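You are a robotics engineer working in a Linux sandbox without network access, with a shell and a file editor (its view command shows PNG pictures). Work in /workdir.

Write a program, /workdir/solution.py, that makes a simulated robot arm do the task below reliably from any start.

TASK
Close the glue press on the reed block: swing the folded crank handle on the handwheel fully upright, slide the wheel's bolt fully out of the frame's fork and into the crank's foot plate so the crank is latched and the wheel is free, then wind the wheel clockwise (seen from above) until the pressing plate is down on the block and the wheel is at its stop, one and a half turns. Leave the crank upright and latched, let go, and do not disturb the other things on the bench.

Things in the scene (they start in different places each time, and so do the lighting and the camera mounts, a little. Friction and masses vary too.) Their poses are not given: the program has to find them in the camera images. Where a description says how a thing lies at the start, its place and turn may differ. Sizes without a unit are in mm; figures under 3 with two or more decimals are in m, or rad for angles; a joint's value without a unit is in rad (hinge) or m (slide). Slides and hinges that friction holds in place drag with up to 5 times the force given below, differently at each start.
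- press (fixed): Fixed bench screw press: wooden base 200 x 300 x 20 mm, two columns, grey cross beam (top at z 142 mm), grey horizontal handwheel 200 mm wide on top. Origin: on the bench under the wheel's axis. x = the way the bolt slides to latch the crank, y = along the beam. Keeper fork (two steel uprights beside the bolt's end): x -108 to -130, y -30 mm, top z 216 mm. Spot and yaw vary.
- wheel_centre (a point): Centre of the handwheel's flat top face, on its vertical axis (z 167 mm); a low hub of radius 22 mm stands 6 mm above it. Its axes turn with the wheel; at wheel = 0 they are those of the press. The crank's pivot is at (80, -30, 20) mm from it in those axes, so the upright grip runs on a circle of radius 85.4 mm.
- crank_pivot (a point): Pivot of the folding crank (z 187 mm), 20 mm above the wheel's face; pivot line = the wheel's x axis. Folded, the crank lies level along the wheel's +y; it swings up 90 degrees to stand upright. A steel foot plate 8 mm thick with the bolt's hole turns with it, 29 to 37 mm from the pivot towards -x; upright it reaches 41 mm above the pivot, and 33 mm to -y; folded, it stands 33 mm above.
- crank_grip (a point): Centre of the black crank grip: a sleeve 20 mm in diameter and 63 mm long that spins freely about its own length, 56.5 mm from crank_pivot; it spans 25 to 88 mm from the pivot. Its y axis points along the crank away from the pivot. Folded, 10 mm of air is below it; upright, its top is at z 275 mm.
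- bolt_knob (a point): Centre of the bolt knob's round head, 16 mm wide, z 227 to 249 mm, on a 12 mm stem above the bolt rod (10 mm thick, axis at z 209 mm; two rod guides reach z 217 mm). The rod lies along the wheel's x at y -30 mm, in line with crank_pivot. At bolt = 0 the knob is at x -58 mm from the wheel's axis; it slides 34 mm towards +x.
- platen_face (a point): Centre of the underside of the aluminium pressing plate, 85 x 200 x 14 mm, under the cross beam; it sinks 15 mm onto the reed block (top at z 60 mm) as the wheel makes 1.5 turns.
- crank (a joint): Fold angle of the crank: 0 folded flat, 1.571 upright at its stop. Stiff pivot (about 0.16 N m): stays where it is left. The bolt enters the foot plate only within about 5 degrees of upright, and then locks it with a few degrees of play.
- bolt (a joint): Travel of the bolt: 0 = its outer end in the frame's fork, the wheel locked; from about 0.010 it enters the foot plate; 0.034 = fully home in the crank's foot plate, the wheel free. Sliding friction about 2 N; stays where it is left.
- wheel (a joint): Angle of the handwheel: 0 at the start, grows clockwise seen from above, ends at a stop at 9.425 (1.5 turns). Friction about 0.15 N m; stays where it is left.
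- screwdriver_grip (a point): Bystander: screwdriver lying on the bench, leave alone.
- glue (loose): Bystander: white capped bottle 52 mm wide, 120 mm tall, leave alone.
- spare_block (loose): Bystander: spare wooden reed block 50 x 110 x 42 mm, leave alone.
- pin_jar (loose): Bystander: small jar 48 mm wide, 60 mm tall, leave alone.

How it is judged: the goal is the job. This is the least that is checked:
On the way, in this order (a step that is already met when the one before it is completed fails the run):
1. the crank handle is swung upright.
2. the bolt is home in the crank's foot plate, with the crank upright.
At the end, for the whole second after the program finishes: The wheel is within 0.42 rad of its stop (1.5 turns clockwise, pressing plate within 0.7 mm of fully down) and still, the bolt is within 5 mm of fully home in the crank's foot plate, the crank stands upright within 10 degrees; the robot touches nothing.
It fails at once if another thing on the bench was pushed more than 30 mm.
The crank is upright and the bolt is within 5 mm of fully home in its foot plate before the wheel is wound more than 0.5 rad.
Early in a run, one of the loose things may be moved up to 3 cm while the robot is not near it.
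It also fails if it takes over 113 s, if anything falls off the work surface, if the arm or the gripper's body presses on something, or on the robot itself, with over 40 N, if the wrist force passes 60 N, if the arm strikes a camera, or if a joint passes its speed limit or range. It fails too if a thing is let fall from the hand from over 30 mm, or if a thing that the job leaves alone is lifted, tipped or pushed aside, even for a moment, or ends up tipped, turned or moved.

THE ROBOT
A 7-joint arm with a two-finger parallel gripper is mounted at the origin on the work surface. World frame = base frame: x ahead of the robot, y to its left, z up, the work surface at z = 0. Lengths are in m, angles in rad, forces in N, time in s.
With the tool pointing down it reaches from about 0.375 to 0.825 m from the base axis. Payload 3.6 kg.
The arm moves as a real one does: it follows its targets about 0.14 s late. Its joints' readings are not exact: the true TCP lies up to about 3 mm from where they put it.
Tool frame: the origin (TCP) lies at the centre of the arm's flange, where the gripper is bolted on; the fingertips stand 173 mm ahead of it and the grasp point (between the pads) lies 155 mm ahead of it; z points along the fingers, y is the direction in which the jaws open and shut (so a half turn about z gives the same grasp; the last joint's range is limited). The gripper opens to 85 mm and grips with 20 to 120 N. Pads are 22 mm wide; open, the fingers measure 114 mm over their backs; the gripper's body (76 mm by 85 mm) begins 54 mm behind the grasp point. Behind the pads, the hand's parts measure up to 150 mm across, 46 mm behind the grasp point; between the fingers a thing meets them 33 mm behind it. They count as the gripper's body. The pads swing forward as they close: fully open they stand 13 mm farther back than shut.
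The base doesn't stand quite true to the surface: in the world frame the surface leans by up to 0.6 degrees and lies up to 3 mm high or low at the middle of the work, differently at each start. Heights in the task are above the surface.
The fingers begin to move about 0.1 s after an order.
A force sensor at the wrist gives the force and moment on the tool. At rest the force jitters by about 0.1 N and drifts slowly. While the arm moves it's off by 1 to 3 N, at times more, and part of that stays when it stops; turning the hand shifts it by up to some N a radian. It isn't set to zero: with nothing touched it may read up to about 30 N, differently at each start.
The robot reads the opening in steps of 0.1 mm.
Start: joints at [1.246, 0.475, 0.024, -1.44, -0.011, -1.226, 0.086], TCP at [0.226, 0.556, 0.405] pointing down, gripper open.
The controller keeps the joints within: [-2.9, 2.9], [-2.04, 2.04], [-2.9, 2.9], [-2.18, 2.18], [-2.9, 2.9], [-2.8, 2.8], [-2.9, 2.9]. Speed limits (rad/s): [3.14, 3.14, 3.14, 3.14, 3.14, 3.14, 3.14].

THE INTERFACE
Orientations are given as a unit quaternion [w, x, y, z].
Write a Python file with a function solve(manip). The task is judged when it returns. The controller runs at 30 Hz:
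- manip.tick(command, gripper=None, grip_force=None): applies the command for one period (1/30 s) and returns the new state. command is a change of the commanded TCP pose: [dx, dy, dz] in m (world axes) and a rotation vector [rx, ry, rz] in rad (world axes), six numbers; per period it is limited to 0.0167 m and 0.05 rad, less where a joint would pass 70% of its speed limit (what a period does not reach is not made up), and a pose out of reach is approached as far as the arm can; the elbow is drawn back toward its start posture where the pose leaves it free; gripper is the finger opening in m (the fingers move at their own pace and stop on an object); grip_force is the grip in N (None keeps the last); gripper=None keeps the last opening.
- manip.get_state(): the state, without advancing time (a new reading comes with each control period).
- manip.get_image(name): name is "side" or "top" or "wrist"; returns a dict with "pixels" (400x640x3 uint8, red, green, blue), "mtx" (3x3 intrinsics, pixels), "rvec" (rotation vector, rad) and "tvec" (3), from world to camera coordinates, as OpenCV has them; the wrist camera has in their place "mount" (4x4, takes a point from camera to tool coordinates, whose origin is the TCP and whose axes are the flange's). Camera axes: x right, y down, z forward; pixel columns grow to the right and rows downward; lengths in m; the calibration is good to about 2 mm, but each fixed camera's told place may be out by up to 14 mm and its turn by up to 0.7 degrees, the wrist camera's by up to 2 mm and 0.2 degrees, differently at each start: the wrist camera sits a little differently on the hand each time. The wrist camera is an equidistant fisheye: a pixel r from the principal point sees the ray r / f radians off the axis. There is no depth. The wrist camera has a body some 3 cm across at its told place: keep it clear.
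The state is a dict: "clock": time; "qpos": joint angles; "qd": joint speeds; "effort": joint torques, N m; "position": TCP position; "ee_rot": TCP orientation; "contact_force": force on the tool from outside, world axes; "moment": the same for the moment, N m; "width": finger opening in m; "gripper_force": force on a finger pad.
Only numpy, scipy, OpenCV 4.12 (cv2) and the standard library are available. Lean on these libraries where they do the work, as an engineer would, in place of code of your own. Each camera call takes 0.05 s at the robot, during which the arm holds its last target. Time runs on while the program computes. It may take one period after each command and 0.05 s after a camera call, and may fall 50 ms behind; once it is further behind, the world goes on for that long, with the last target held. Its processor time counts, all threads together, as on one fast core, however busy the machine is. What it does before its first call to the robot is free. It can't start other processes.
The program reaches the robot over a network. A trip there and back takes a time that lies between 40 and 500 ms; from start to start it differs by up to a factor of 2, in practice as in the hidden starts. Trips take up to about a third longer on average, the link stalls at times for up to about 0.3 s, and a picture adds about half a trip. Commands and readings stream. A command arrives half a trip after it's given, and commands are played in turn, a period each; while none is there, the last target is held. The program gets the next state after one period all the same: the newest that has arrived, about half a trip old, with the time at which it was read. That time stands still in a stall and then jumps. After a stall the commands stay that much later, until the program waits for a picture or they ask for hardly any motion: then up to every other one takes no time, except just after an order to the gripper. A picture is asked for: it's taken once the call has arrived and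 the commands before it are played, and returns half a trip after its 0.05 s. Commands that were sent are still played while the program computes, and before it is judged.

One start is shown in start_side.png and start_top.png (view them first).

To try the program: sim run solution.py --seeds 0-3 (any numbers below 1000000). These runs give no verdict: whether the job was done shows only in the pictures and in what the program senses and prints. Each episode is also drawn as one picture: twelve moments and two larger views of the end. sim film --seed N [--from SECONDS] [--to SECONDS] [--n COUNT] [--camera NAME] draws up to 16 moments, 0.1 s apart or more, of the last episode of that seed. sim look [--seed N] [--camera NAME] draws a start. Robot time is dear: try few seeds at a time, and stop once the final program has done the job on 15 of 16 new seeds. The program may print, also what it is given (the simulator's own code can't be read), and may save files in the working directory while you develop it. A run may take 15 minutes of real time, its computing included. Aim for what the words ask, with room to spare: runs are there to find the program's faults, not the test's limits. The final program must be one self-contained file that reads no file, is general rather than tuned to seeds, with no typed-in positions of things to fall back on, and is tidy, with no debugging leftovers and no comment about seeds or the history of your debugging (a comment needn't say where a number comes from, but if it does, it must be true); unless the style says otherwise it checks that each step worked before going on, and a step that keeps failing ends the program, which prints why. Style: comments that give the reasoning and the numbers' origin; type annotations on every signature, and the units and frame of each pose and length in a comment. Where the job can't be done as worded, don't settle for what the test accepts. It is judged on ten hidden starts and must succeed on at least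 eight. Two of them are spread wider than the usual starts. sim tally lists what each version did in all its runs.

View /workdir/start_side.png

View /workdir/start_top.png

```bash
cd /workdir; ls -la; sim --help; sim run --help; sim film --help; sim look --help; nproc; python3 -c "import numpy, scipy, cv2; print(numpy.__version__, scipy.__version__, cv2.__version__)"; pip list 2>/dev/null
```

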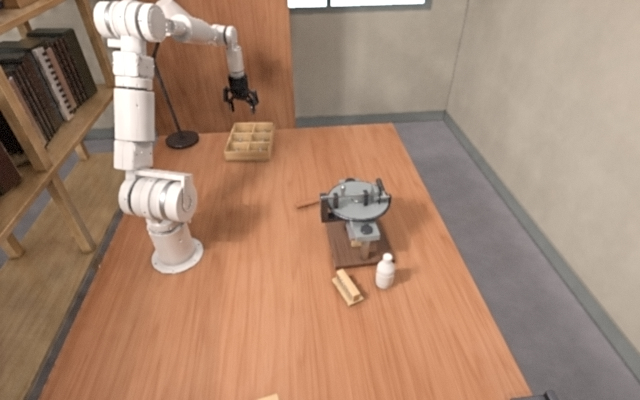

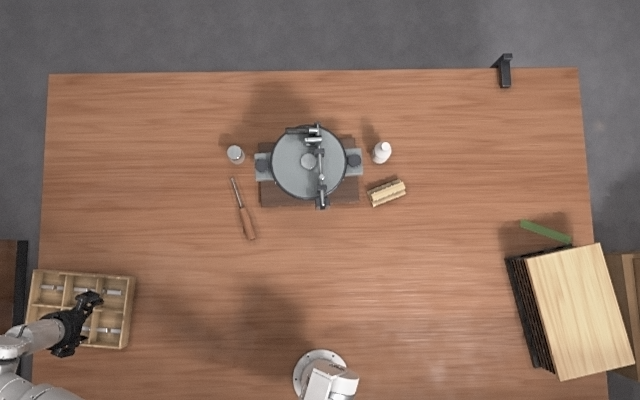

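```text
total 640
drwxr-xr-x  3 agent agent   4096 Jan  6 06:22 .
drwxr-xr-x 23 root  root    4096 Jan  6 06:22 ..
drwxr-xr-x  2 agent agent   4096 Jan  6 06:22 pics
-rw-r--r--  1 agent agent 312043 Jan  1  1970 start_side.png
-rw-r--r--  1 agent agent 326251 Jan  1  1970 start_top.png
usage: sim [-h] {run,look,film,tally} ...

positional arguments:
  {run,look,film,tally}

options:
  -h, --help            show this help message and exit
usage: sim run [-h] [--seeds SEEDS] [--film] program

positional arguments:
  program

options:
  -h, --help     show this help message and exit
  --seeds SEEDS
  --film
usage: sim film [-h] [--seed SEED] [--from START] [--to STOP] [--n N]
                [--camera CAMERA]

options:
  -h, --help       show this help message and exit
  --seed SEED
  --from START
  --to STOP
  --n N
  --camera CAMERA
usage: sim look [-h] [--seed SEED] [--camera CAMERA]

options:
  -h, --help       show this help message and exit
  --seed SEED
  --camera CAMERA
4
2.3.5 1.16.1 4.12.0
```

```bash
cd /workdir; for s in 0 1 2 3 4 5; do sim look --seed $s --camera top; done; sim look --seed 0 --camera wrist; sim look --seed 0 --camera side; ls pics
```

```text
picture: /workdir/pics/look_1.png
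picture: /workdir/pics/look_2.png
picture: /workdir/pics/look_3.png
picture: /workdir/pics/look_4.png
picture: /workdir/pics/look_5.png
picture: /workdir/pics/look_6.png
picture: /workdir/pics/look_7.png
picture: /workdir/pics/look_8.png
look_1.png
look_2.png
look_3.png
look_4.png
look_5.png
look_6.png
look_7.png
look_8.png
```

```bash
cd /workdir; python3 -c "
import cv2,numpy as np
im=[cv2.imread(f'pics/look_{i}.png') for i in range(1,9)]
print([i.shape for i in im])
cv2.imwrite('m.png',np.vstack([np.hstack(im[i:i+2]) for i in range(0,8,2)]))"
```

View /workdir/m.png

```text
[(400, 640, 3), (400, 640, 3), (400, 640, 3), (400, 640, 3), (400, 640, 3), (400, 640, 3), (400, 640, 3), (400, 640, 3)]
```

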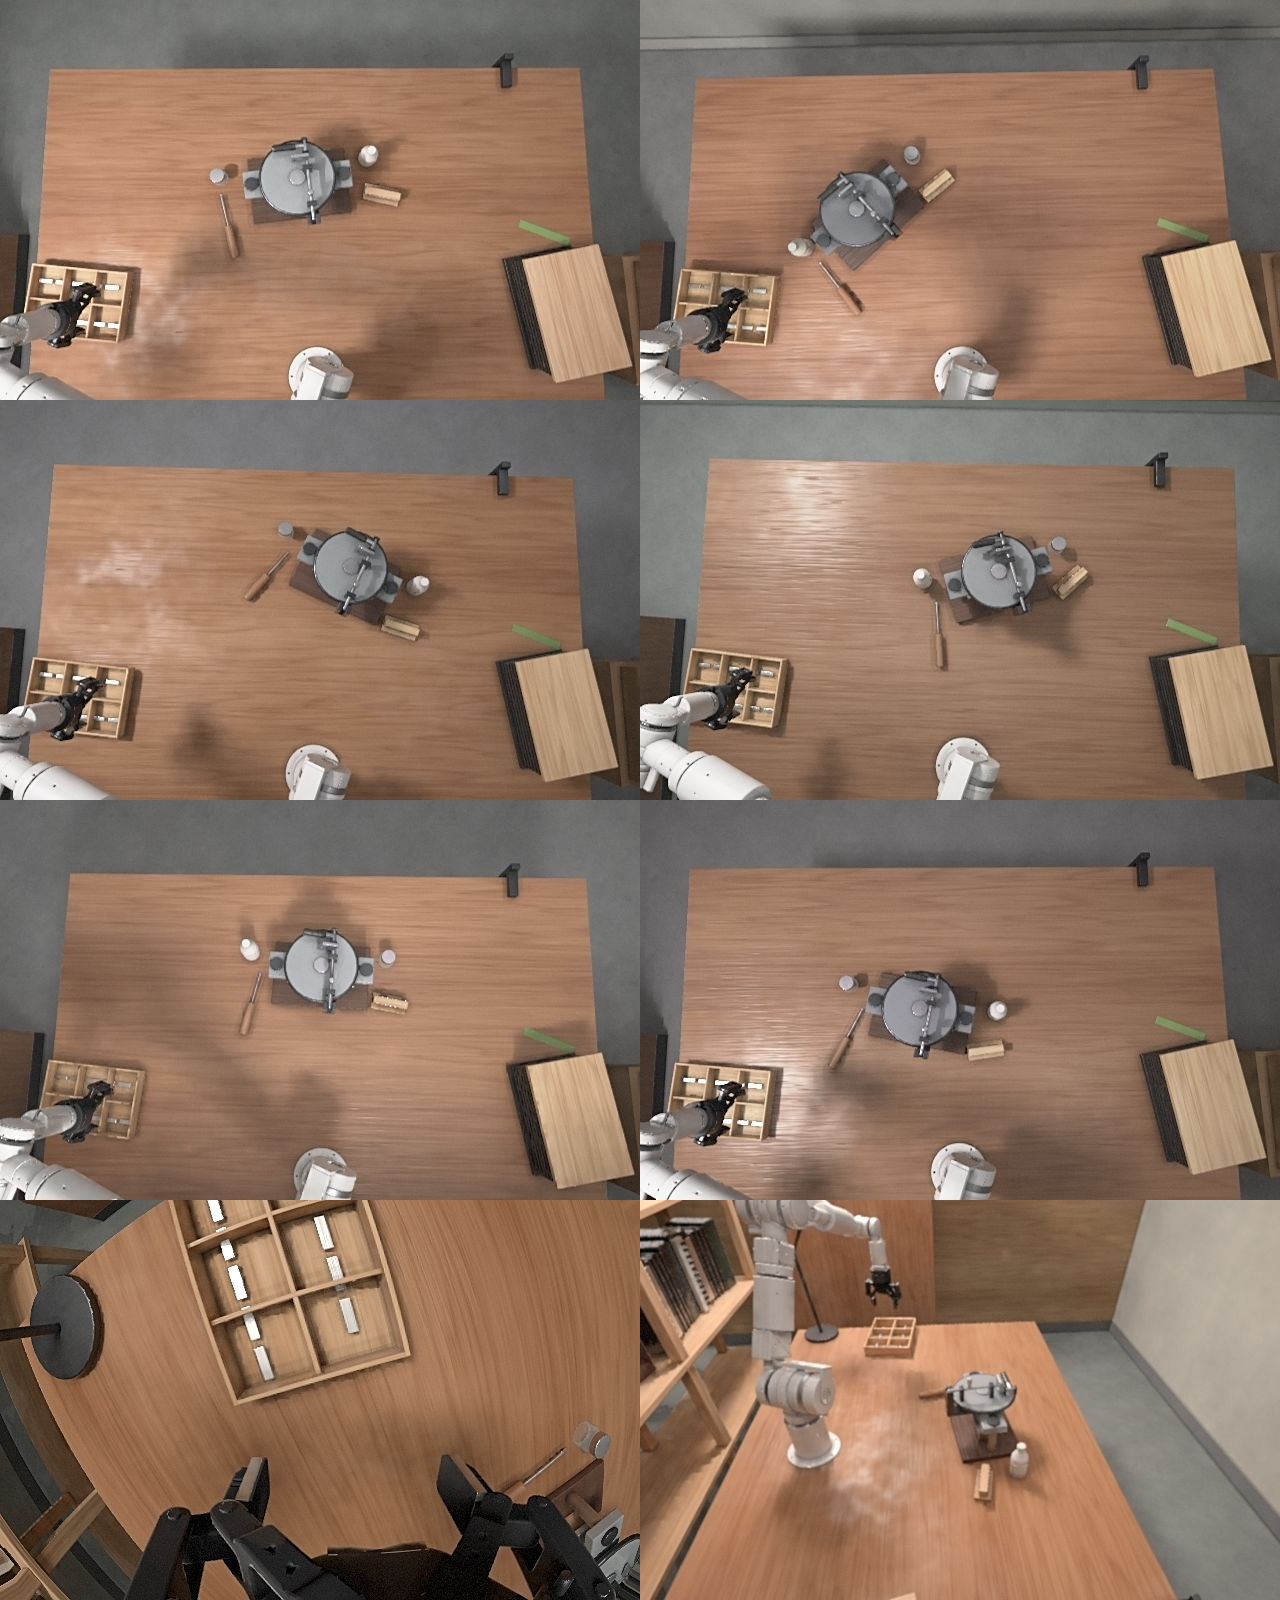

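```bash
cd /workdir; mkdir -p d; cat > p0.py <<'E'
import numpy as np, pickle, time, os
def solve(m):
    s=m.get_state(); print(s)
    out={'s':s}
    for n in ['top','side','wrist']:
        im=m.get_image(n); out[n]=im
        print(n,{k:v for k,v in im.items() if k!='pixels'}, m.get_state()['clock'])
    for i in range(10):
        s=m.tick([0,0,0,0,0,0]); print(s['clock'])
    pickle.dump(out,open(f'/workdir/d/p0_{int(time.time()*1000)}.pkl','wb'))
E
time sim run p0.py --seeds 0-1; ls d pics
```

```text
seed 0: ran (2.93 s)
  peaks (forces smoothed over 0.04 s; joint_speed as a share of its limit): {'wrist_N': 0.01, 'joint_speed': 0.0}
  printed:
    {'clock': 0.0, 'qpos': array([ 1.24447254,  0.47554956,  0.02653425, -1.44381779, -0.0114288 ,
           -1.22413052,  0.08424396]), 'qd': array([-0.00126692, -0.00084272, -0.00096221,  0.00016713,  0.00049968,
            0.00194822, -0.00017443]), 'effort': array([-7.37182796e-02, -4.84816050e+01, -2.33897155e+00,  1.36790915e+01,
           -1.69437140e+00,  3.81471899e-03,  2.15755999e-02]), 'position': array([0.225042  , 0.55565748, 0.40318095]), 'ee_rot': array([-2.90121873e-06,  8.28671265e-01,  5.59734480e-01, -1.11641519e-03]), 'contact_force': array([  6.08706841,  11.7998448 , -19.77115032]), 'moment': array([ 0.28290903, -0.35956571, -0.12864968]), 'gripper_force': 0.0, 'width': 0.085455}
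    top {'mtx': array([[419.58008377,   0.        , 312.68225788],
           [  0.        , 419.58008377, 203.87076973],
           [  0.        ,   0.        ,   1.        ]]), 'rvec': array([ 2.1503617 , -2.17904607,  0.11218366]), 'tvec': array([0.01803259, 0.51510207, 1.24664373])} 0.2667
    side {'mtx': array([[383.97736846,   0.        , 324.63568209],
           [  0.        , 383.97736846, 202.30550357],
           [  0.        ,   0.        ,   1.        ]]), 'rvec': array([ 2.23759198, -0.10853158,  0.05273936]), 'tvec': array([-0.49096196,  0.15963637,  1.27454497])} 0.6667
    wrist {'mtx': array([[309.70691629,   0.        , 321.14400576],
           [  0.        , 309.70691629, 198.46002338],
           [  0.        ,   0.        ,   1.        ]]), 'mount': array([[-4.40871771e-05, -9.51909973e-01, -3.06377872e-01,
             7.83070612e-02],
           [ 9.99999761e-01, -2.53169960e-04,  6.42696035e-04,
            -1.65326898e-02],
           [-6.89354440e-04, -3.06377771e-01,  9.51909758e-01,
             3.11154211e-02],
           [ 0.00000000e+00,  0.00000000e+00,  0.00000000e+00,
             1.00000000e+00]])} 1.0333
    1.0667
    1.0833
    1.1167
    1.1667
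    1.1917
    1.2167
    1.25
    1.3167
    1.3167
    1.35
seed 1: ran (2.6 s)
  peaks (forces smoothed over 0.04 s; joint_speed as a share of its limit): {'wrist_N': 0.23, 'joint_speed': 0.0}
  printed:
    {'clock': 0.0, 'qpos': array([ 1.24930033,  0.4755585 ,  0.02647929, -1.44042269, -0.0082096 ,
           -1.22468799,  0.08620966]), 'qd': array([ 0.00506759, -0.00033715,  0.00138349,  0.00166484,  0.00089648,
            0.00078546,  0.00041217]), 'effort': array([-3.31648518e-01, -4.81907306e+01, -2.31338487e+00,  1.90430177e+01,
           -1.19591339e+00,  9.72604892e-02,  2.12468674e-02]), 'position': array([0.22221456, 0.55761187, 0.40427517]), 'ee_rot': array([-0.00205093,  0.82819798,  0.56043107, -0.00096019]), 'contact_force': array([  1.78495773, -11.17748174,  -5.09632517]), 'moment': array([-0.12134304,  0.03923599, -0.13847316]), 'gripper_force': 0.0, 'width': 0.085455}
    top {'mtx': array([[419.58008377,   0.        , 312.68225788],
           [  0.        , 419.58008377, 203.87076973],
           [  0.        ,   0.        ,   1.        ]]), 'rvec': array([ 2.14102525, -2.18544048,  0.11111311]), 'tvec': array([0.04462901, 0.49962422, 1.26155516])} 0.2
    side {'mtx': array([[383.97736846,   0.        , 324.63568209],
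           [  0.        , 383.97736846, 202.30550357],
           [  0.        ,   0.        ,   1.        ]]), 'rvec': array([ 2.25795094, -0.15578564,  0.028136  ]), 'tvec': array([-0.48736169,  0.17841354,  1.27609051])} 0.4833
    wrist {'mtx': array([[309.70691629,   0.        , 321.14400576],
           [  0.        , 309.70691629, 198.46002338],
           [  0.        ,   0.        ,   1.        ]]), 'mount': array([[-4.40871771e-05, -9.51909973e-01, -3.06377872e-01,
             7.83071499e-02],
           [ 9.99999761e-01, -2.53169960e-04,  6.42696035e-04,
            -1.65333805e-02],
           [-6.89354440e-04, -3.06377771e-01,  9.51909758e-01,
             3.11151318e-02],
           [ 0.00000000e+00,  0.00000000e+00,  0.00000000e+00,
             1.00000000e+00]])} 0.8
    0.8333
    0.875
    0.9083
    0.9417
    0.975
    1.0
    1.0333
    1.0583
    1.0917
    1.1417
seed 0 drawn, picture: /workdir/pics/film_2_0.png
seed 1 drawn, picture: /workdir/pics/film_2_1.png
2 run
d:
p0_1799216645422.pkl
p0_1799216645496.pkl

pics:
film_2_0.png
film_2_1.png
look_1.png
look_2.png
look_3.png
look_4.png
look_5.png
look_6.png
look_7.png
look_8.png

real	0m9.409s
user	0m0.038s
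sys	0m0.019s
```

```bash
cd /workdir; cat > p1.py <<'E'
import numpy as np, pickle, time, cv2
from scipy.spatial.transform import Rotation as Rot
def rot(s): return Rot.from_quat(s['ee_rot'],scalar_first=True)
def coarse(im):
    g=np.arange(-0.9,0.9,0.004); gx=np.arange(0.2,1.0,0.004)
    X,Y=np.meshgrid(gx,g,indexing='ij')
    P=np.stack([X,Y,0*X+0.167],-1).reshape(-1,3)
    c=(P@cv2.Rodrigues(np.array(im['rvec']))[0].T+im['tvec'])@im['mtx'].T
    uv=(c[:,:2]/c[:,2:]).reshape(*X.shape,2).astype(np.float32)
    r=cv2.remap(im['pixels'],uv,None,cv2.INTER_LINEAR).astype(np.float32)
    grey=((r[...,0]-r[...,2])/(r.sum(-1)+1)<0.04).astype(np.float32)*(r.sum(-1)>100)
    k=np.hypot(*np.mgrid[-40:41,-40:41])*0.004
    K=(k<0.098)/(k<0.098).sum()-((k>0.105)&(k<0.15))/((k>0.105)&(k<0.15)).sum()
    sc=cv2.filter2D(grey,-1,K); R=np.hypot(X,Y); sc[(R<0.4)|(R>0.8)]=-1
    i=np.unravel_index(sc.argmax(),sc.shape); print('coarse',X[i],Y[i],sc[i])
    return np.array([X[i],Y[i]])
def down(yaw): return Rot.from_euler('z',yaw)*Rot.from_euler('x',np.pi)
def solve(m):
    s=m.get_state(); log=[]; ims=[]
    P=np.array(s['position']); R=rot(s)
    def tick(d,**k):
        s=m.tick(d,**k); log.append((P.copy(),R.as_quat(),s)); return s
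    def move(p,r,v=0.25,w=0.9):
        nonlocal P,R
        dp=p-P; dr=(r*R.inv()).as_rotvec()
        n=int(30*max(0.4,1.6*np.linalg.norm(dp)/v,1.6*np.linalg.norm(dr)/w))
        t=np.linspace(0,1,n+1); u=np.diff(t*t*(3-2*t))
        for a in u:
            P=P+a*dp; R=Rot.from_rotvec(a*dr)*R; tick(np.r_[a*dp,a*dr])
        for i in range(20): s=tick(np.zeros(6))
        print(round(s['clock'],2),'err',np.round((s['position']-P)*1e3,2),np.round((rot(s)*R.inv()).as_rotvec()*1e3,1),np.round(s['qpos'],2),np.round(s['contact_force'],1))
    def snap():
        im=m.get_image('wrist'); s=tick(np.zeros(6)); ims.append((im,s))
    top=m.get_image('top'); c=coarse(top); az=np.arctan2(c[1],c[0])
    move(P+[0,0,0.1],R)
    for dy,off,z in [(0,0.0,0.49),(np.pi/2,0.0,0.49),(np.pi/2,0.04,0.47),(np.pi/2,-0.08,0.47),(-np.pi/2+0.01,0.0,0.49)]:
        r=down(az+dy)
        if dy<0: move(P,down(az))
        move(np.r_[c,z]+r.apply([off,0,0]),r); snap()
    for i in range(30): tick(np.zeros(6),gripper=0.0)
    snap()
    pickle.dump(dict(top=top,c=c,ims=ims,log=log),open(f'/workdir/d/p1_{c[0]:.3f}_{c[1]:.3f}.pkl','wb'))
E
time sim run p1.py --seeds 0-2; ls d
```

```text
seed 0: ran (24.42 s)
  peaks (forces smoothed over 0.04 s; joint_speed as a share of its limit): {'wrist_N': 2.35, 'joint_speed': 0.28}
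  printed:
    coarse 0.5720000000000003 0.05200000000000082 0.81060606
    1.59 err [0.63 0.15 1.21] [ 0.8 -1.8 -2.8] [ 1.23  0.42  0.05 -1.26 -0.02 -1.46  0.09] [  6.   12.  -19.8]
    6.15 err [2.23 1.46 0.44] [-1.6 -0.5 -1.6] [ 0.29  0.42 -0.18 -1.32  0.07 -1.41  0.02] [  9.6   8.9 -20. ]
    10.03 err [-0.2  -0.3   1.67] [ 0.9 -1.1 -3.4] [ 0.08  0.36  0.13 -1.38 -0.04 -1.4  -1.45] [  4.   11.8 -20. ]
    11.58 err [0.78 0.88 1.55] [ 1.7 -2.  -2.7] [ 0.17  0.38  0.1  -1.41 -0.04 -1.35 -1.39] [  4.   11.8 -20. ]
    13.47 err [0.7  2.03 1.51] [ 2.9 -0.2  0.1] [ 0.01  0.4   0.04 -1.39 -0.01 -1.36 -1.62] [  3.5  11.7 -19.7]
    17.33 err [1.98 0.62 0.71] [-1.2 -1.8 -3.2] [ 0.13  0.43 -0.14 -1.35  0.06 -1.36 -0.1 ] [  9.4   8.8 -20. ]
    20.78 err [1.38 0.86 0.66] [-2.4  2.5 -2.3] [ 0.29  0.42 -0.18 -1.32  0.07 -1.41  1.58] [  6.3   3.2 -19.9]
seed 1: ran (21.87 s)
  peaks (forces smoothed over 0.04 s; joint_speed as a share of its limit): {'wrist_N': 2.28, 'joint_speed': 0.28}
  printed:
    coarse 0.47600000000000026 0.29600000000000104 0.81149733
    1.47 err [ 3.37 -1.75  0.32] [-2.7 -3.5 -4.6] [ 1.23  0.42  0.05 -1.26 -0.02 -1.46  0.09] [  1.9 -10.8  -5. ]
    4.5 err [ 3.64  0.82 -0.46] [-4.8 -0.9 -1.4] [ 0.72  0.39 -0.12 -1.37  0.04 -1.39  0.04] [  0.1 -11.5  -4.7]
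    8.28 err [ 2.61 -2.56  0.99] [ 1.3 -4.9 -4.6] [ 0.55  0.33  0.12 -1.42 -0.04 -1.38 -1.45] [ 2.6 -8.7 -5. ]
    9.65 err [ 3.36 -1.38  0.34] [ 1.3 -4.8 -4.5] [ 0.64  0.35  0.1  -1.45 -0.04 -1.33 -1.39] [ 3.  -8.8 -5. ]
    11.45 err [ 3.12 -0.71  0.46] [ 2.4 -4.1 -2.7] [ 0.47  0.37  0.03 -1.42 -0.01 -1.34 -1.62] [ 3.1 -9.  -5.2]
    15.25 err [ 4.1  -1.26 -0.02] [-4.5 -1.1 -5.1] [ 0.59  0.41 -0.14 -1.39  0.05 -1.35 -0.11] [ -0.  -11.6  -5.3]
    18.68 err [ 3.95 -1.05  0.8 ] [-1.2  3.1 -4.3] [ 0.75  0.4  -0.18 -1.36  0.07 -1.4   1.58] [-2.7 -8.9 -4.9]
seed 2: ran (24.7 s)
  peaks (forces smoothed over 0.04 s; joint_speed as a share of its limit): {'wrist_N': 2.58, 'joint_speed': 0.28}
  printed:
    coarse 0.6040000000000003 -0.0919999999999993 0.8057041
    1.57 err [ 0.77 -0.24  3.28] [ 2.9 -5.4 -1.2] [ 1.23  0.42  0.05 -1.26 -0.02 -1.46  0.09] [ -0.4  -4.2 -17.2]
    7.03 err [2.43 1.92 3.12] [-5.1 -3.8  2.5] [ 0.02  0.49 -0.16 -1.2   0.07 -1.45  0.02] [ -1.8  -4.8 -17.1]
    10.82 err [-0.29 -0.65  3.94] [ 4.  -4.2 -1.6] [-0.18  0.43  0.16 -1.27 -0.07 -1.44 -1.44] [ -0.3  -4.3 -17.2]
    12.35 err [0.84 0.05 3.72] [ 4.8 -5.3 -1.4] [-0.1   0.45  0.13 -1.3  -0.05 -1.39 -1.39] [ -0.   -4.4 -17.1]
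    14.15 err [1.03 1.04 3.97] [ 5.6 -4.5  1.2] [-0.25  0.46  0.08 -1.27 -0.03 -1.4  -1.6 ] [ -0.3  -4.2 -17.1]
    17.93 err [ 2.26 -0.13  2.66] [-4.7 -4.3 -1.1] [-0.13  0.5  -0.12 -1.23  0.05 -1.4  -0.1 ] [ -2.   -5.1 -17.1]
    21.38 err [1.72 0.15 2.86] [-5.1  6.  -0.5] [ 0.02  0.5  -0.16 -1.2   0.07 -1.46  1.58] [ -2.4  -3.5 -17.4]
seed 0 drawn, picture: /workdir/pics/film_5_0.png
seed 1 drawn, picture: /workdir/pics/film_5_1.png
seed 2 drawn, picture: /workdir/pics/film_5_2.png
3 run
p0_1799216645422.pkl
p0_1799216645496.pkl
p1_0.476_0.296.pkl
p1_0.572_0.052.pkl
p1_0.604_-0.092.pkl

real	1m13.256s
user	0m0.059s
sys	0m0.029s
```

```bash
cd /workdir; python3 -c "
import cv2,numpy as np,pickle,glob
for k,f in enumerate(sorted(glob.glob('d/p1*'))):
  d=pickle.load(open(f,'rb'))
  im=[i['pixels'][...,::-1] for i,s in d['ims']]
  cv2.imwrite(f'm{k}.png',np.vstack([np.hstack(im[i:i+2]) for i in range(0,6,2)]))
  if k==1: cv2.imwrite('z.png',cv2.resize(im[1],None,fx=2.5,fy=2.5,interpolation=cv2.INTER_CUBIC))
"
```

View /workdir/m1.png

View /workdir/z.png

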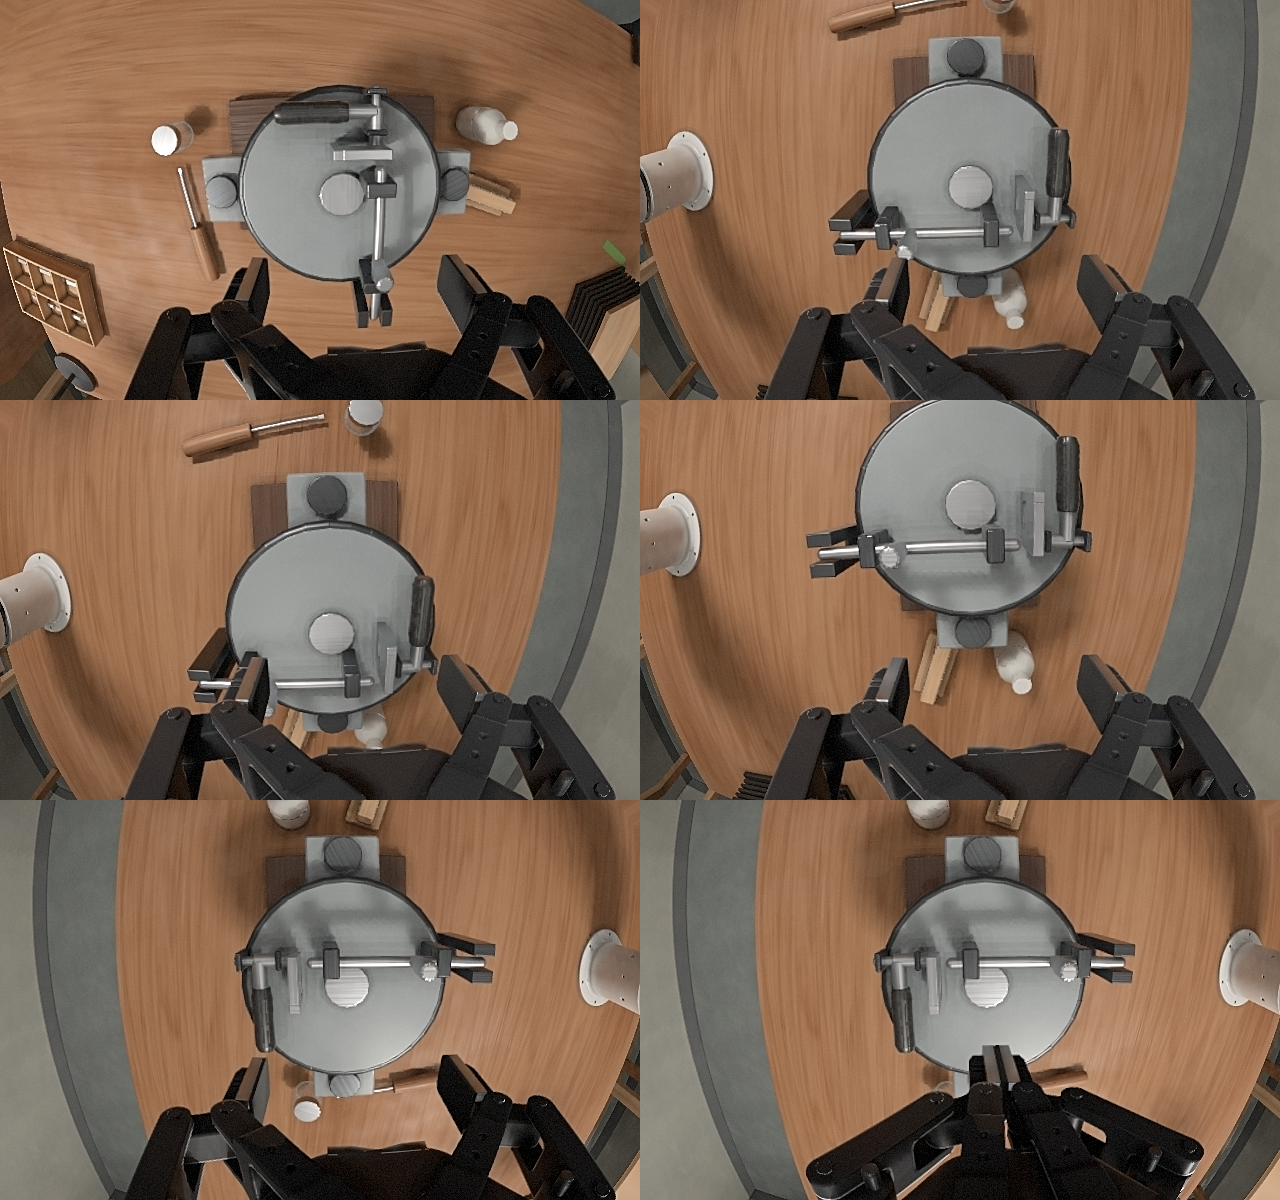

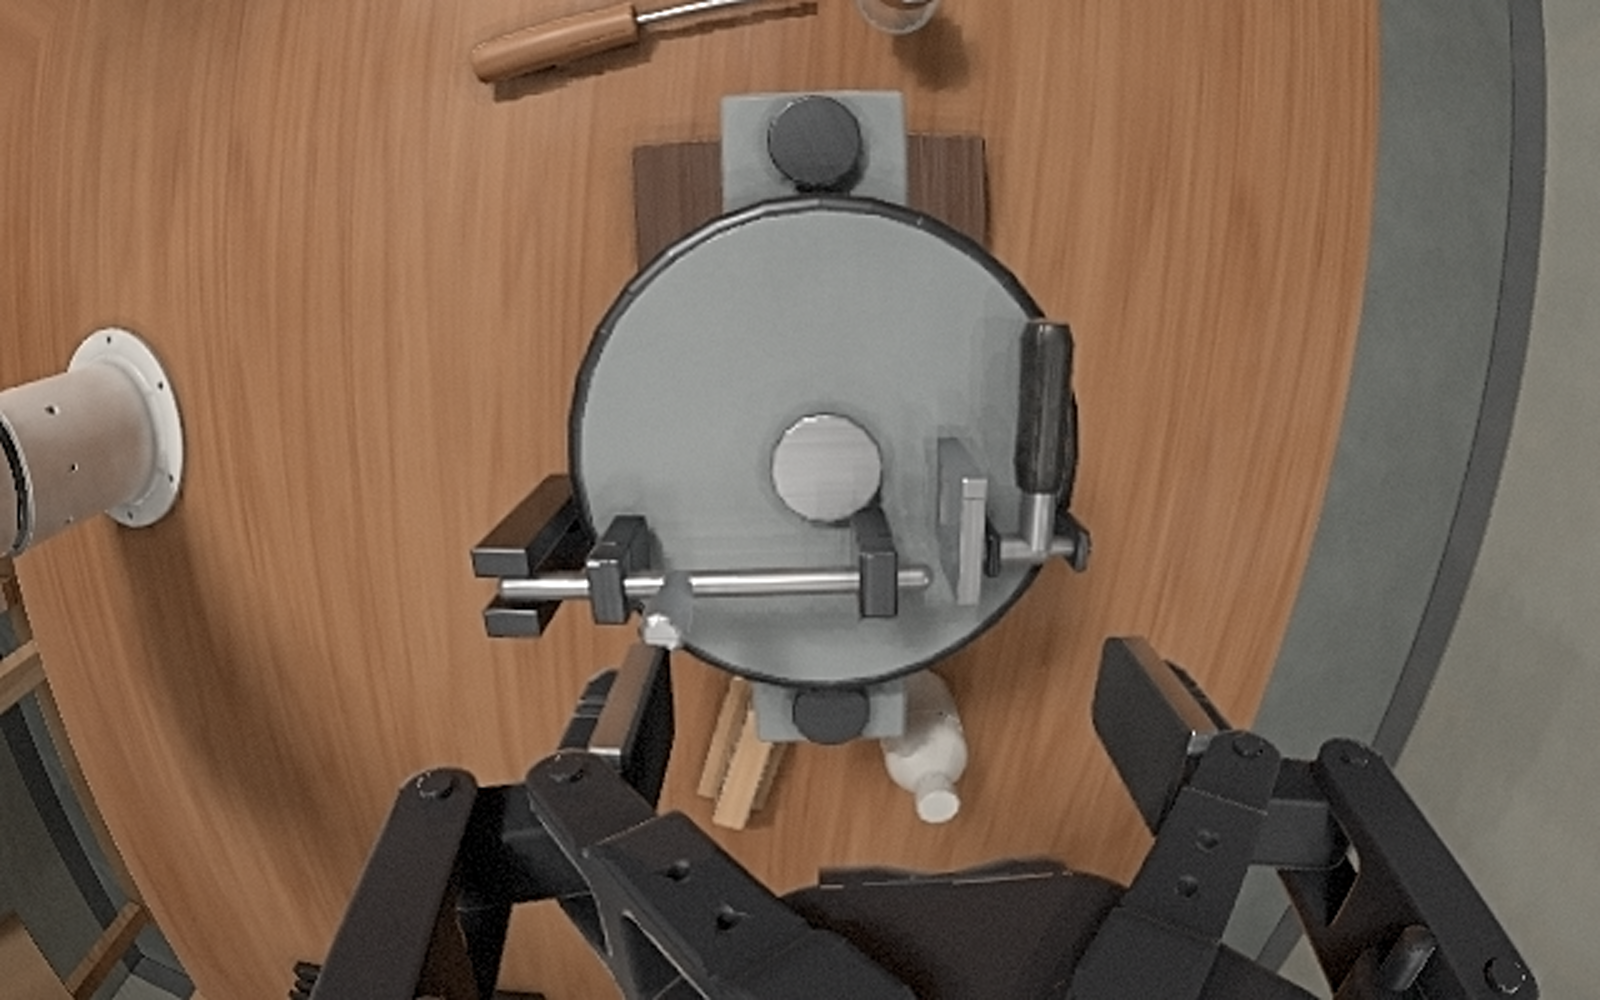

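```bash
cd /workdir; python3 -c "import matplotlib" ; cat > plot.py <<'E'
import cv2,numpy as np
def plot(panels,fn,W=1500,H=260):
    out=[]
    for title,t,Y in panels:
        Y=np.asarray(Y,float); Y=Y.reshape(len(t),-1); t=np.asarray(t)
        im=np.full((H,W,3),255,np.uint8); lo,hi=np.nanmin(Y),np.nanmax(Y)+1e-9
        fx=lambda x:60+(x-t.min())/(np.ptp(t))*(W-70); fy=lambda y:H-20-(y-lo)/(hi-lo)*(H-40)
        for y in np.linspace(lo,hi,6):
            cv2.line(im,(60,int(fy(y))),(W,int(fy(y))),(220,220,220)); cv2.putText(im,f'{y:.3g}',(0,int(fy(y))),0,0.45,(0,0,0))
        for x in np.linspace(t.min(),t.max(),16):
            cv2.line(im,(int(fx(x)),0),(int(fx(x)),H),(230,230,230)); cv2.putText(im,f'{x:.1f}',(int(fx(x))-15,H-3),0,0.45,(0,0,0))
        for k in range(Y.shape[1]):
            cv2.polylines(im,[np.stack([fx(t),fy(Y[:,k])],1).astype(np.int32)],False,[(0,0,255),(0,160,0),(255,0,0),(0,0,0),(200,0,200),(0,170,200),(120,120,120)][k%7],1,cv2.LINE_AA)
        cv2.putText(im,title,(70,15),0,0.55,(0,0,0)); out.append(im)
    cv2.imwrite(fn,np.vstack(out))
E
python3 -c "
import cv2,numpy as np,pickle,glob
from plot import plot
d=pickle.load(open(sorted(glob.glob('d/p1*'))[0],'rb'))
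L=d['log']; t=np.array([s['clock'] for _,_,s in L]); P=np.array([p for p,_,_ in L]); M=np.array([s['position'] for _,_,s in L]); F=np.array([s['contact_force'] for _,_,s in L]); q=np.array([s['qpos'] for _,_,s in L])
plot([('err',t,np.clip((M-P)*1e3,-8,8)),('P',t,P),('F',t,F-F[0]),('q',t,q),('w',t,[s['width'] for _,_,s in L])],'pl.png')
im=[cv2.imread('m0.png')[:800],cv2.imread('m2.png')[:800]]; cv2.imwrite('m.png',np.vstack(im))
"
```

View /workdir/pl.png

View /workdir/m.png

```text
Traceback (most recent call last):
  File "<string>", line 1, in <module>
    import matplotlib
ModuleNotFoundError: No module named 'matplotlib'
```

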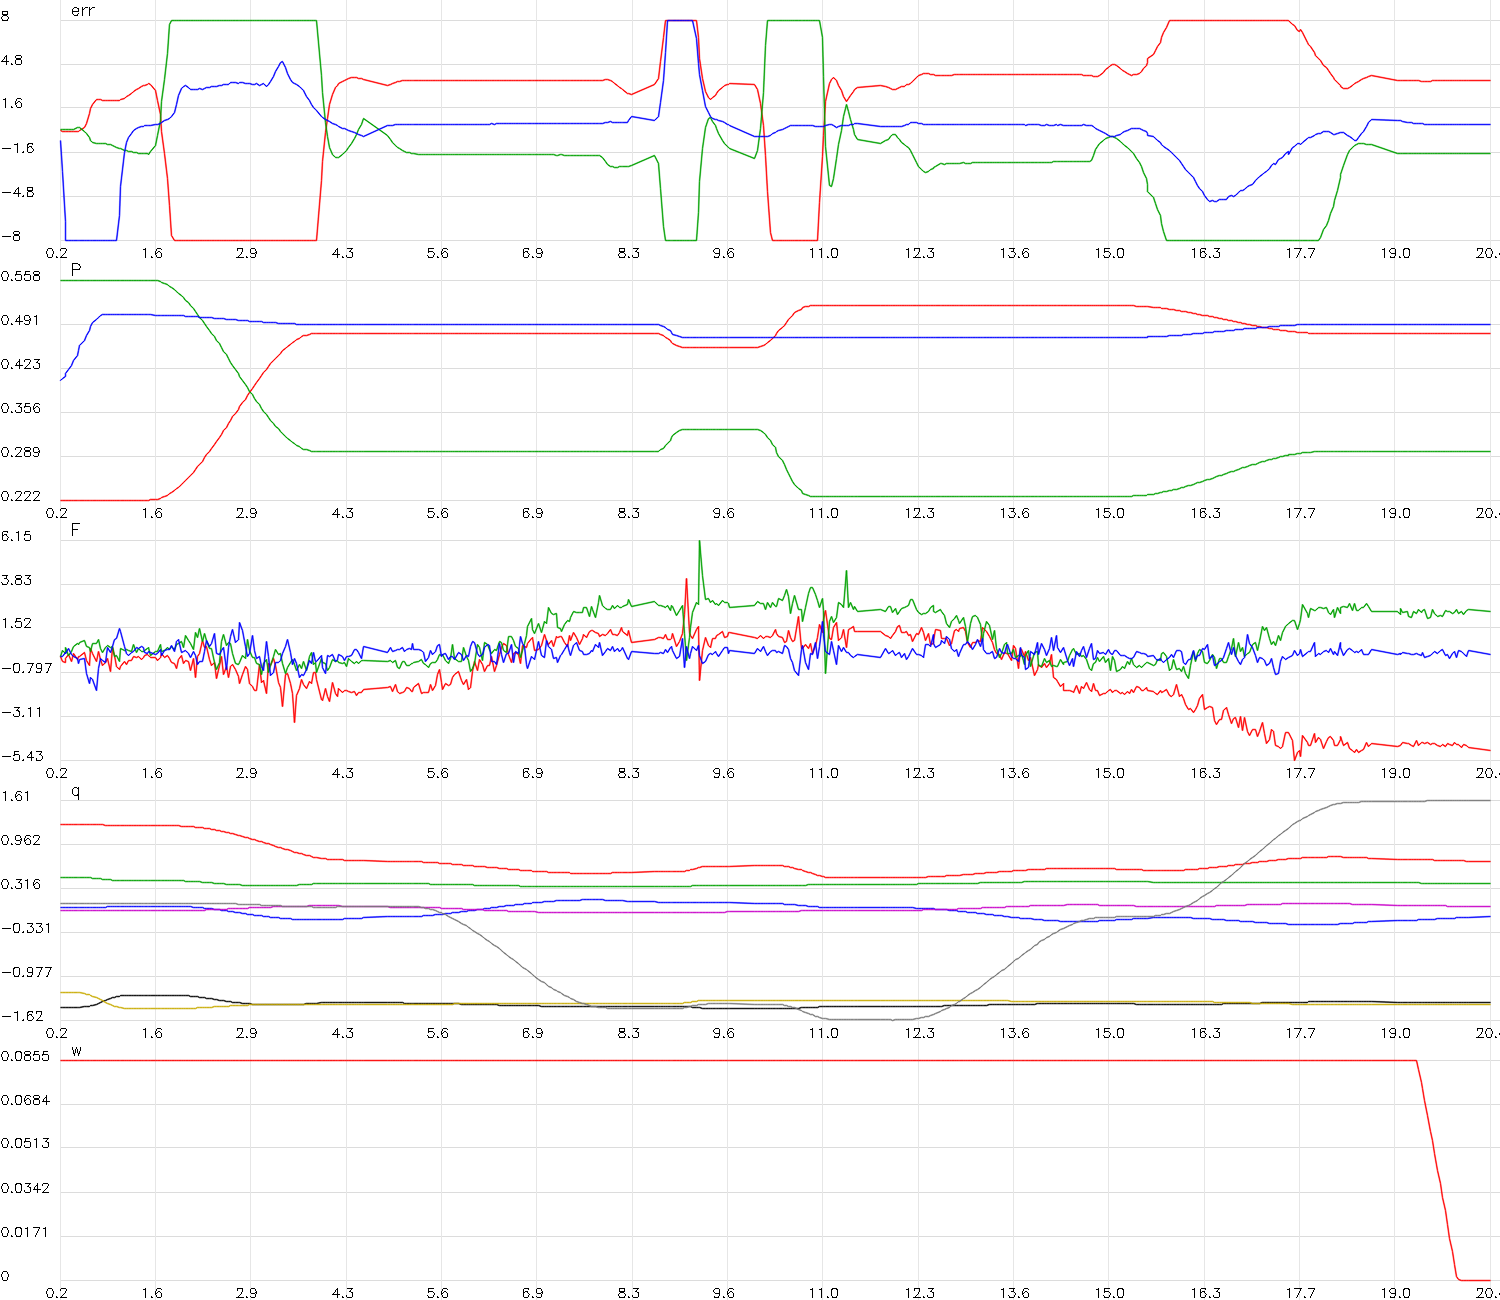

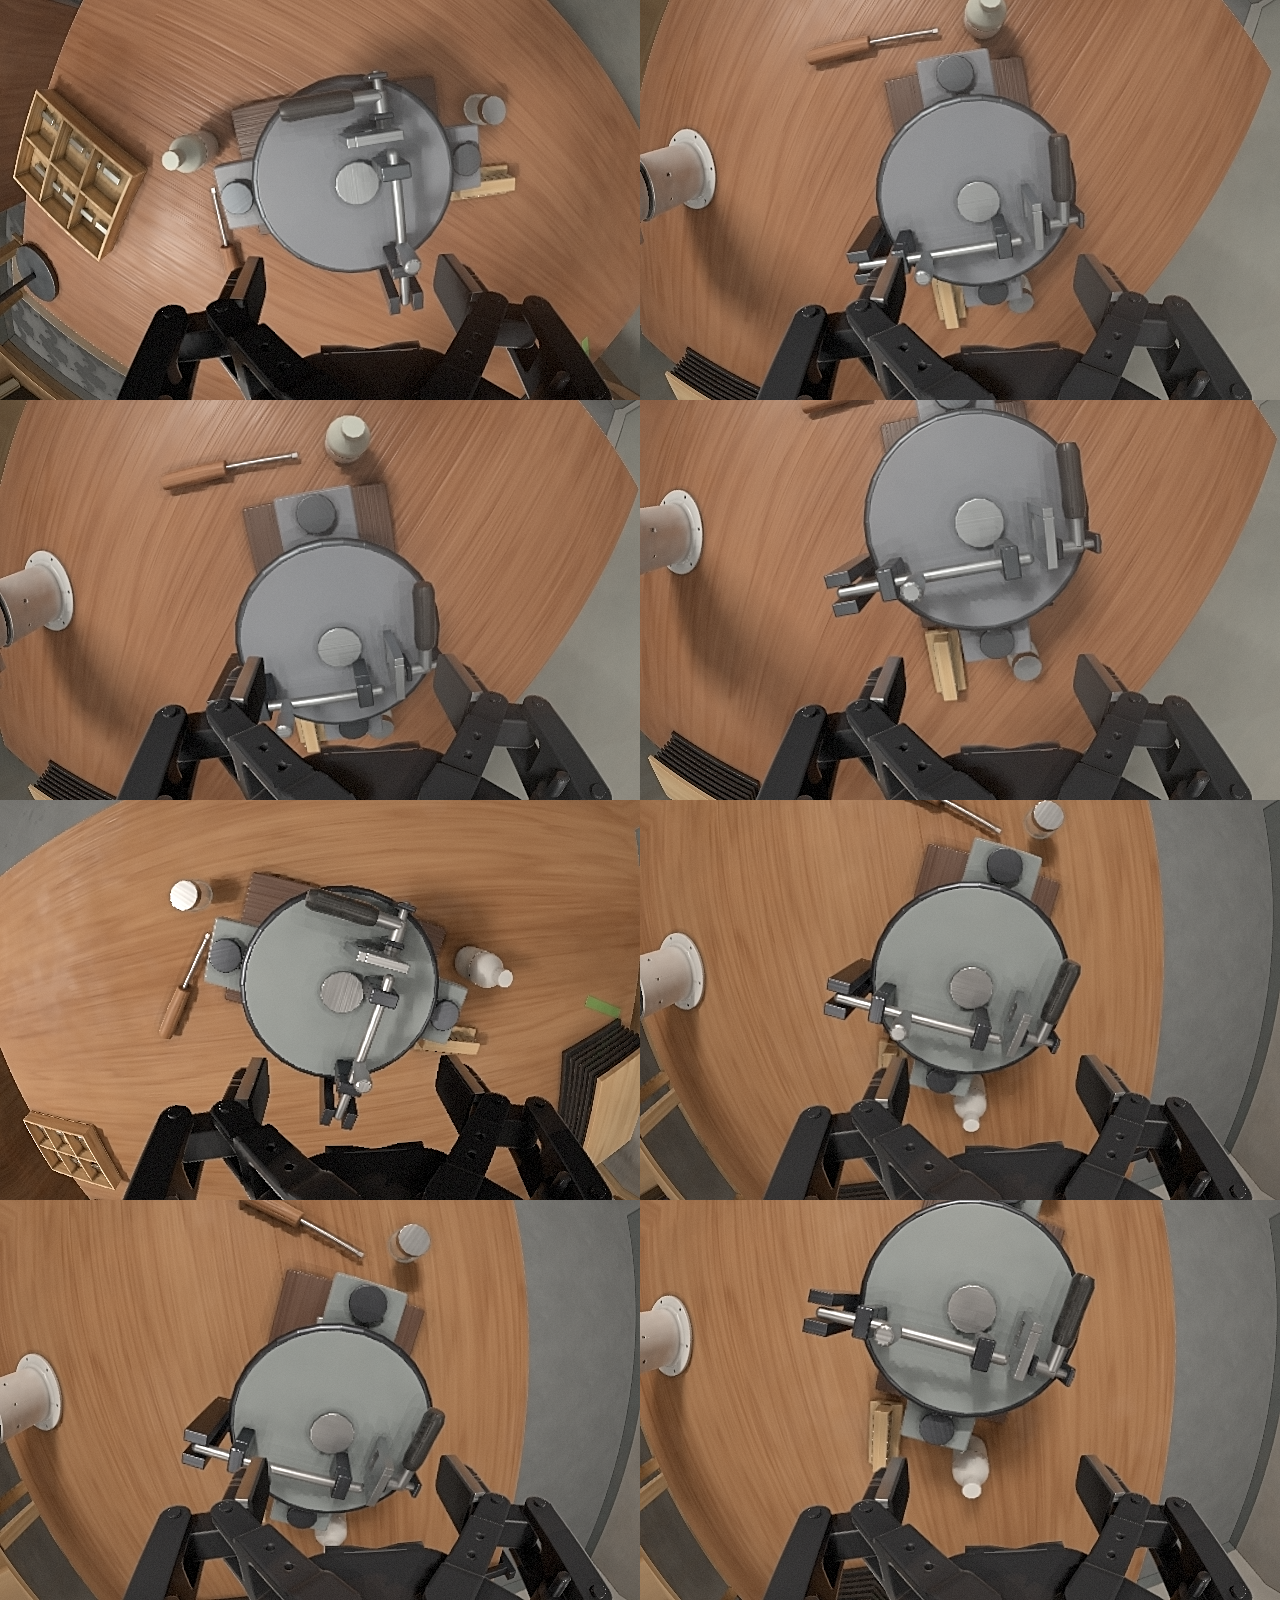

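```bash
cd /workdir; cat > v1.py <<'E'
import cv2,numpy as np,pickle,glob
from scipy.spatial.transform import Rotation as Rot
from scipy.optimize import least_squares
from scipy.ndimage import map_coordinates, gaussian_filter1d
class V:
    def __init__(s,im,st):
        s.px=im['pixels']; s.g=s.px.astype(np.float32)[...,1:].mean(-1); s.K=im['mtx']; s.M=im['mount']
        s.Rt=Rot.from_quat(st['ee_rot'],scalar_first=True).as_matrix(); s.pt=np.array(st['position'])
    def cam(s,d=np.zeros(6)):
        return s.Rt@Rot.from_rotvec(d[3:]).as_matrix()@s.M[:3,:3], s.pt+s.Rt@(s.M[:3,3]+d[:3])
    def proj(s,P,d=np.zeros(6)):
        R,t=s.cam(d); c=(P-t)@R; r=np.hypot(c[...,0],c[...,1]); th=np.arctan2(r,c[...,2])
        return c[...,:2]*(th/r)[...,None]*s.K[0,0]+s.K[:2,2]
    def back(s,uv,z,d=np.zeros(6)):
        R,t=s.cam(d); x=(uv-s.K[:2,2])/s.K[0,0]; th=np.linalg.norm(x,axis=-1,keepdims=True)
        ray=np.concatenate([x/th*np.sin(th),np.cos(th)],-1)@R.T
        return t+ray*((z-t[2])/ray[...,2])[...,None]
    def samp(s,P,d=np.zeros(6)):
        uv=s.proj(P,d); return map_coordinates(s.g,[uv[...,1],uv[...,0]],order=1)
def circ(v,c,r0,half,sign):
    a=np.linspace(0,2*np.pi,120,endpoint=False); u=np.stack([np.cos(a),np.sin(a),0*a],1); rr=r0+np.arange(-half,half,0.00025)
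    P=c+u[:,None]*rr[None,:,None]; g=gaussian_filter1d(v.samp(P),2,axis=1,order=1)*sign
    k=g.argmax(1); Q=P[np.arange(120),k]
    f=least_squares(lambda x:np.linalg.norm(Q[:,:2]-x[:2],axis=1)-x[2],[c[0],c[1],r0],loss='cauchy',f_scale=0.0005)
    return f.x,Q[np.abs(f.fun)<0.001],f.fun
if __name__=='__main__':
  for fi,f in enumerate(sorted(glob.glob('d/p1*'))):
    d=pickle.load(open(f,'rb')); vs=[V(*x) for x in d['ims'][:5]]; obs=[]
    for v in vs:
        c=np.r_[d['c'],0.167]
        for h in (0.02,0.006,0.003):
            x,Q,r=circ(v,c,0.097,h,-1); c[:2]=x[:2]
        xh,Qh,rh=circ(v,c+[0,0,0.006],0.022,0.003,-1)
        print(np.round(x*1e3,1),len(Q),np.round(np.median(abs(r))*1e3,2),np.round(xh*1e3,1),len(Qh)); obs.append(v.proj(Q))
    def res(x):
        dd=np.r_[x[4:6],0,x[6:8],0]
        return np.r_[np.concatenate([np.linalg.norm(v.back(o,x[2],dd)[:,:2]-x[:2],axis=1)-x[3] for v,o in zip(vs,obs)])/0.003,x[4:6]/0.002,x[6:8]/0.004]
    s=least_squares(res,np.r_[c,0.097,0,0,0,0],x_scale=1e-3); print('fit',np.round(s.x*1e3,2),np.std(s.fun[:-4])*3)
E
python3 v1.py
```

```text
[490.  279.7  97.7] 89 0.42 [490.5 279.7  20.8] 120
[475.9 291.5  96.9] 50 1.24 [476.6 291.3  22.5] 54
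[475.3 291.6  96.1] 45 1.38 [475.4 291.5  22.7] 66
[479.  289.2  96.3] 44 1.42 [478.1 290.3  21.6] 59
[489.9 281.9  98.9] 85 0.32 [491.  281.6  20.6] 112
fit [482.99 282.75 165.63  98.43  -4.88   1.69   5.56  -5.14] 3.6951004883474865
[563.1  48.9  98.7] 111 0.16 [563.4  49.   21. ] 118
[565.7  49.4  98.4] 99 0.31 [565.8  49.3  20.9] 119
[565.5  48.8  98.6] 102 0.21 [565.6  49.1  20.8] 120
[564.7  50.2  98.6] 98 0.16 [564.7  50.   21.1] 119
[564.7  52.   98.6] 106 0.22 [564.1  52.   21.1] 96
fit [ 5.6483e+02  5.0460e+01  1.7061e+02  9.7330e+01  1.6000e-01 -6.0000e-02
  9.4000e-01  4.4000e-01] 0.5134053465324848
[597.2 -95.4  97.1] 106 0.35 [597.4 -95.8  20.6] 117
[599.  -93.9  96.8] 98 0.21 [598.8 -94.   20.7] 119
[598.7 -93.5  96.8] 100 0.28 [598.6 -93.2  20.6] 119
[598.1 -95.6  97. ] 103 0.2 [597.9 -95.8  20.9] 115
[597.7 -92.9  97.1] 112 0.27 [597.8 -92.6  20.6] 100
fit [ 5.9787e+02 -9.3830e+01  1.6231e+02  9.8570e+01  1.6500e+00 -5.4000e-01
  1.8500e+00  9.0000e-02] 0.5627118141276494
```

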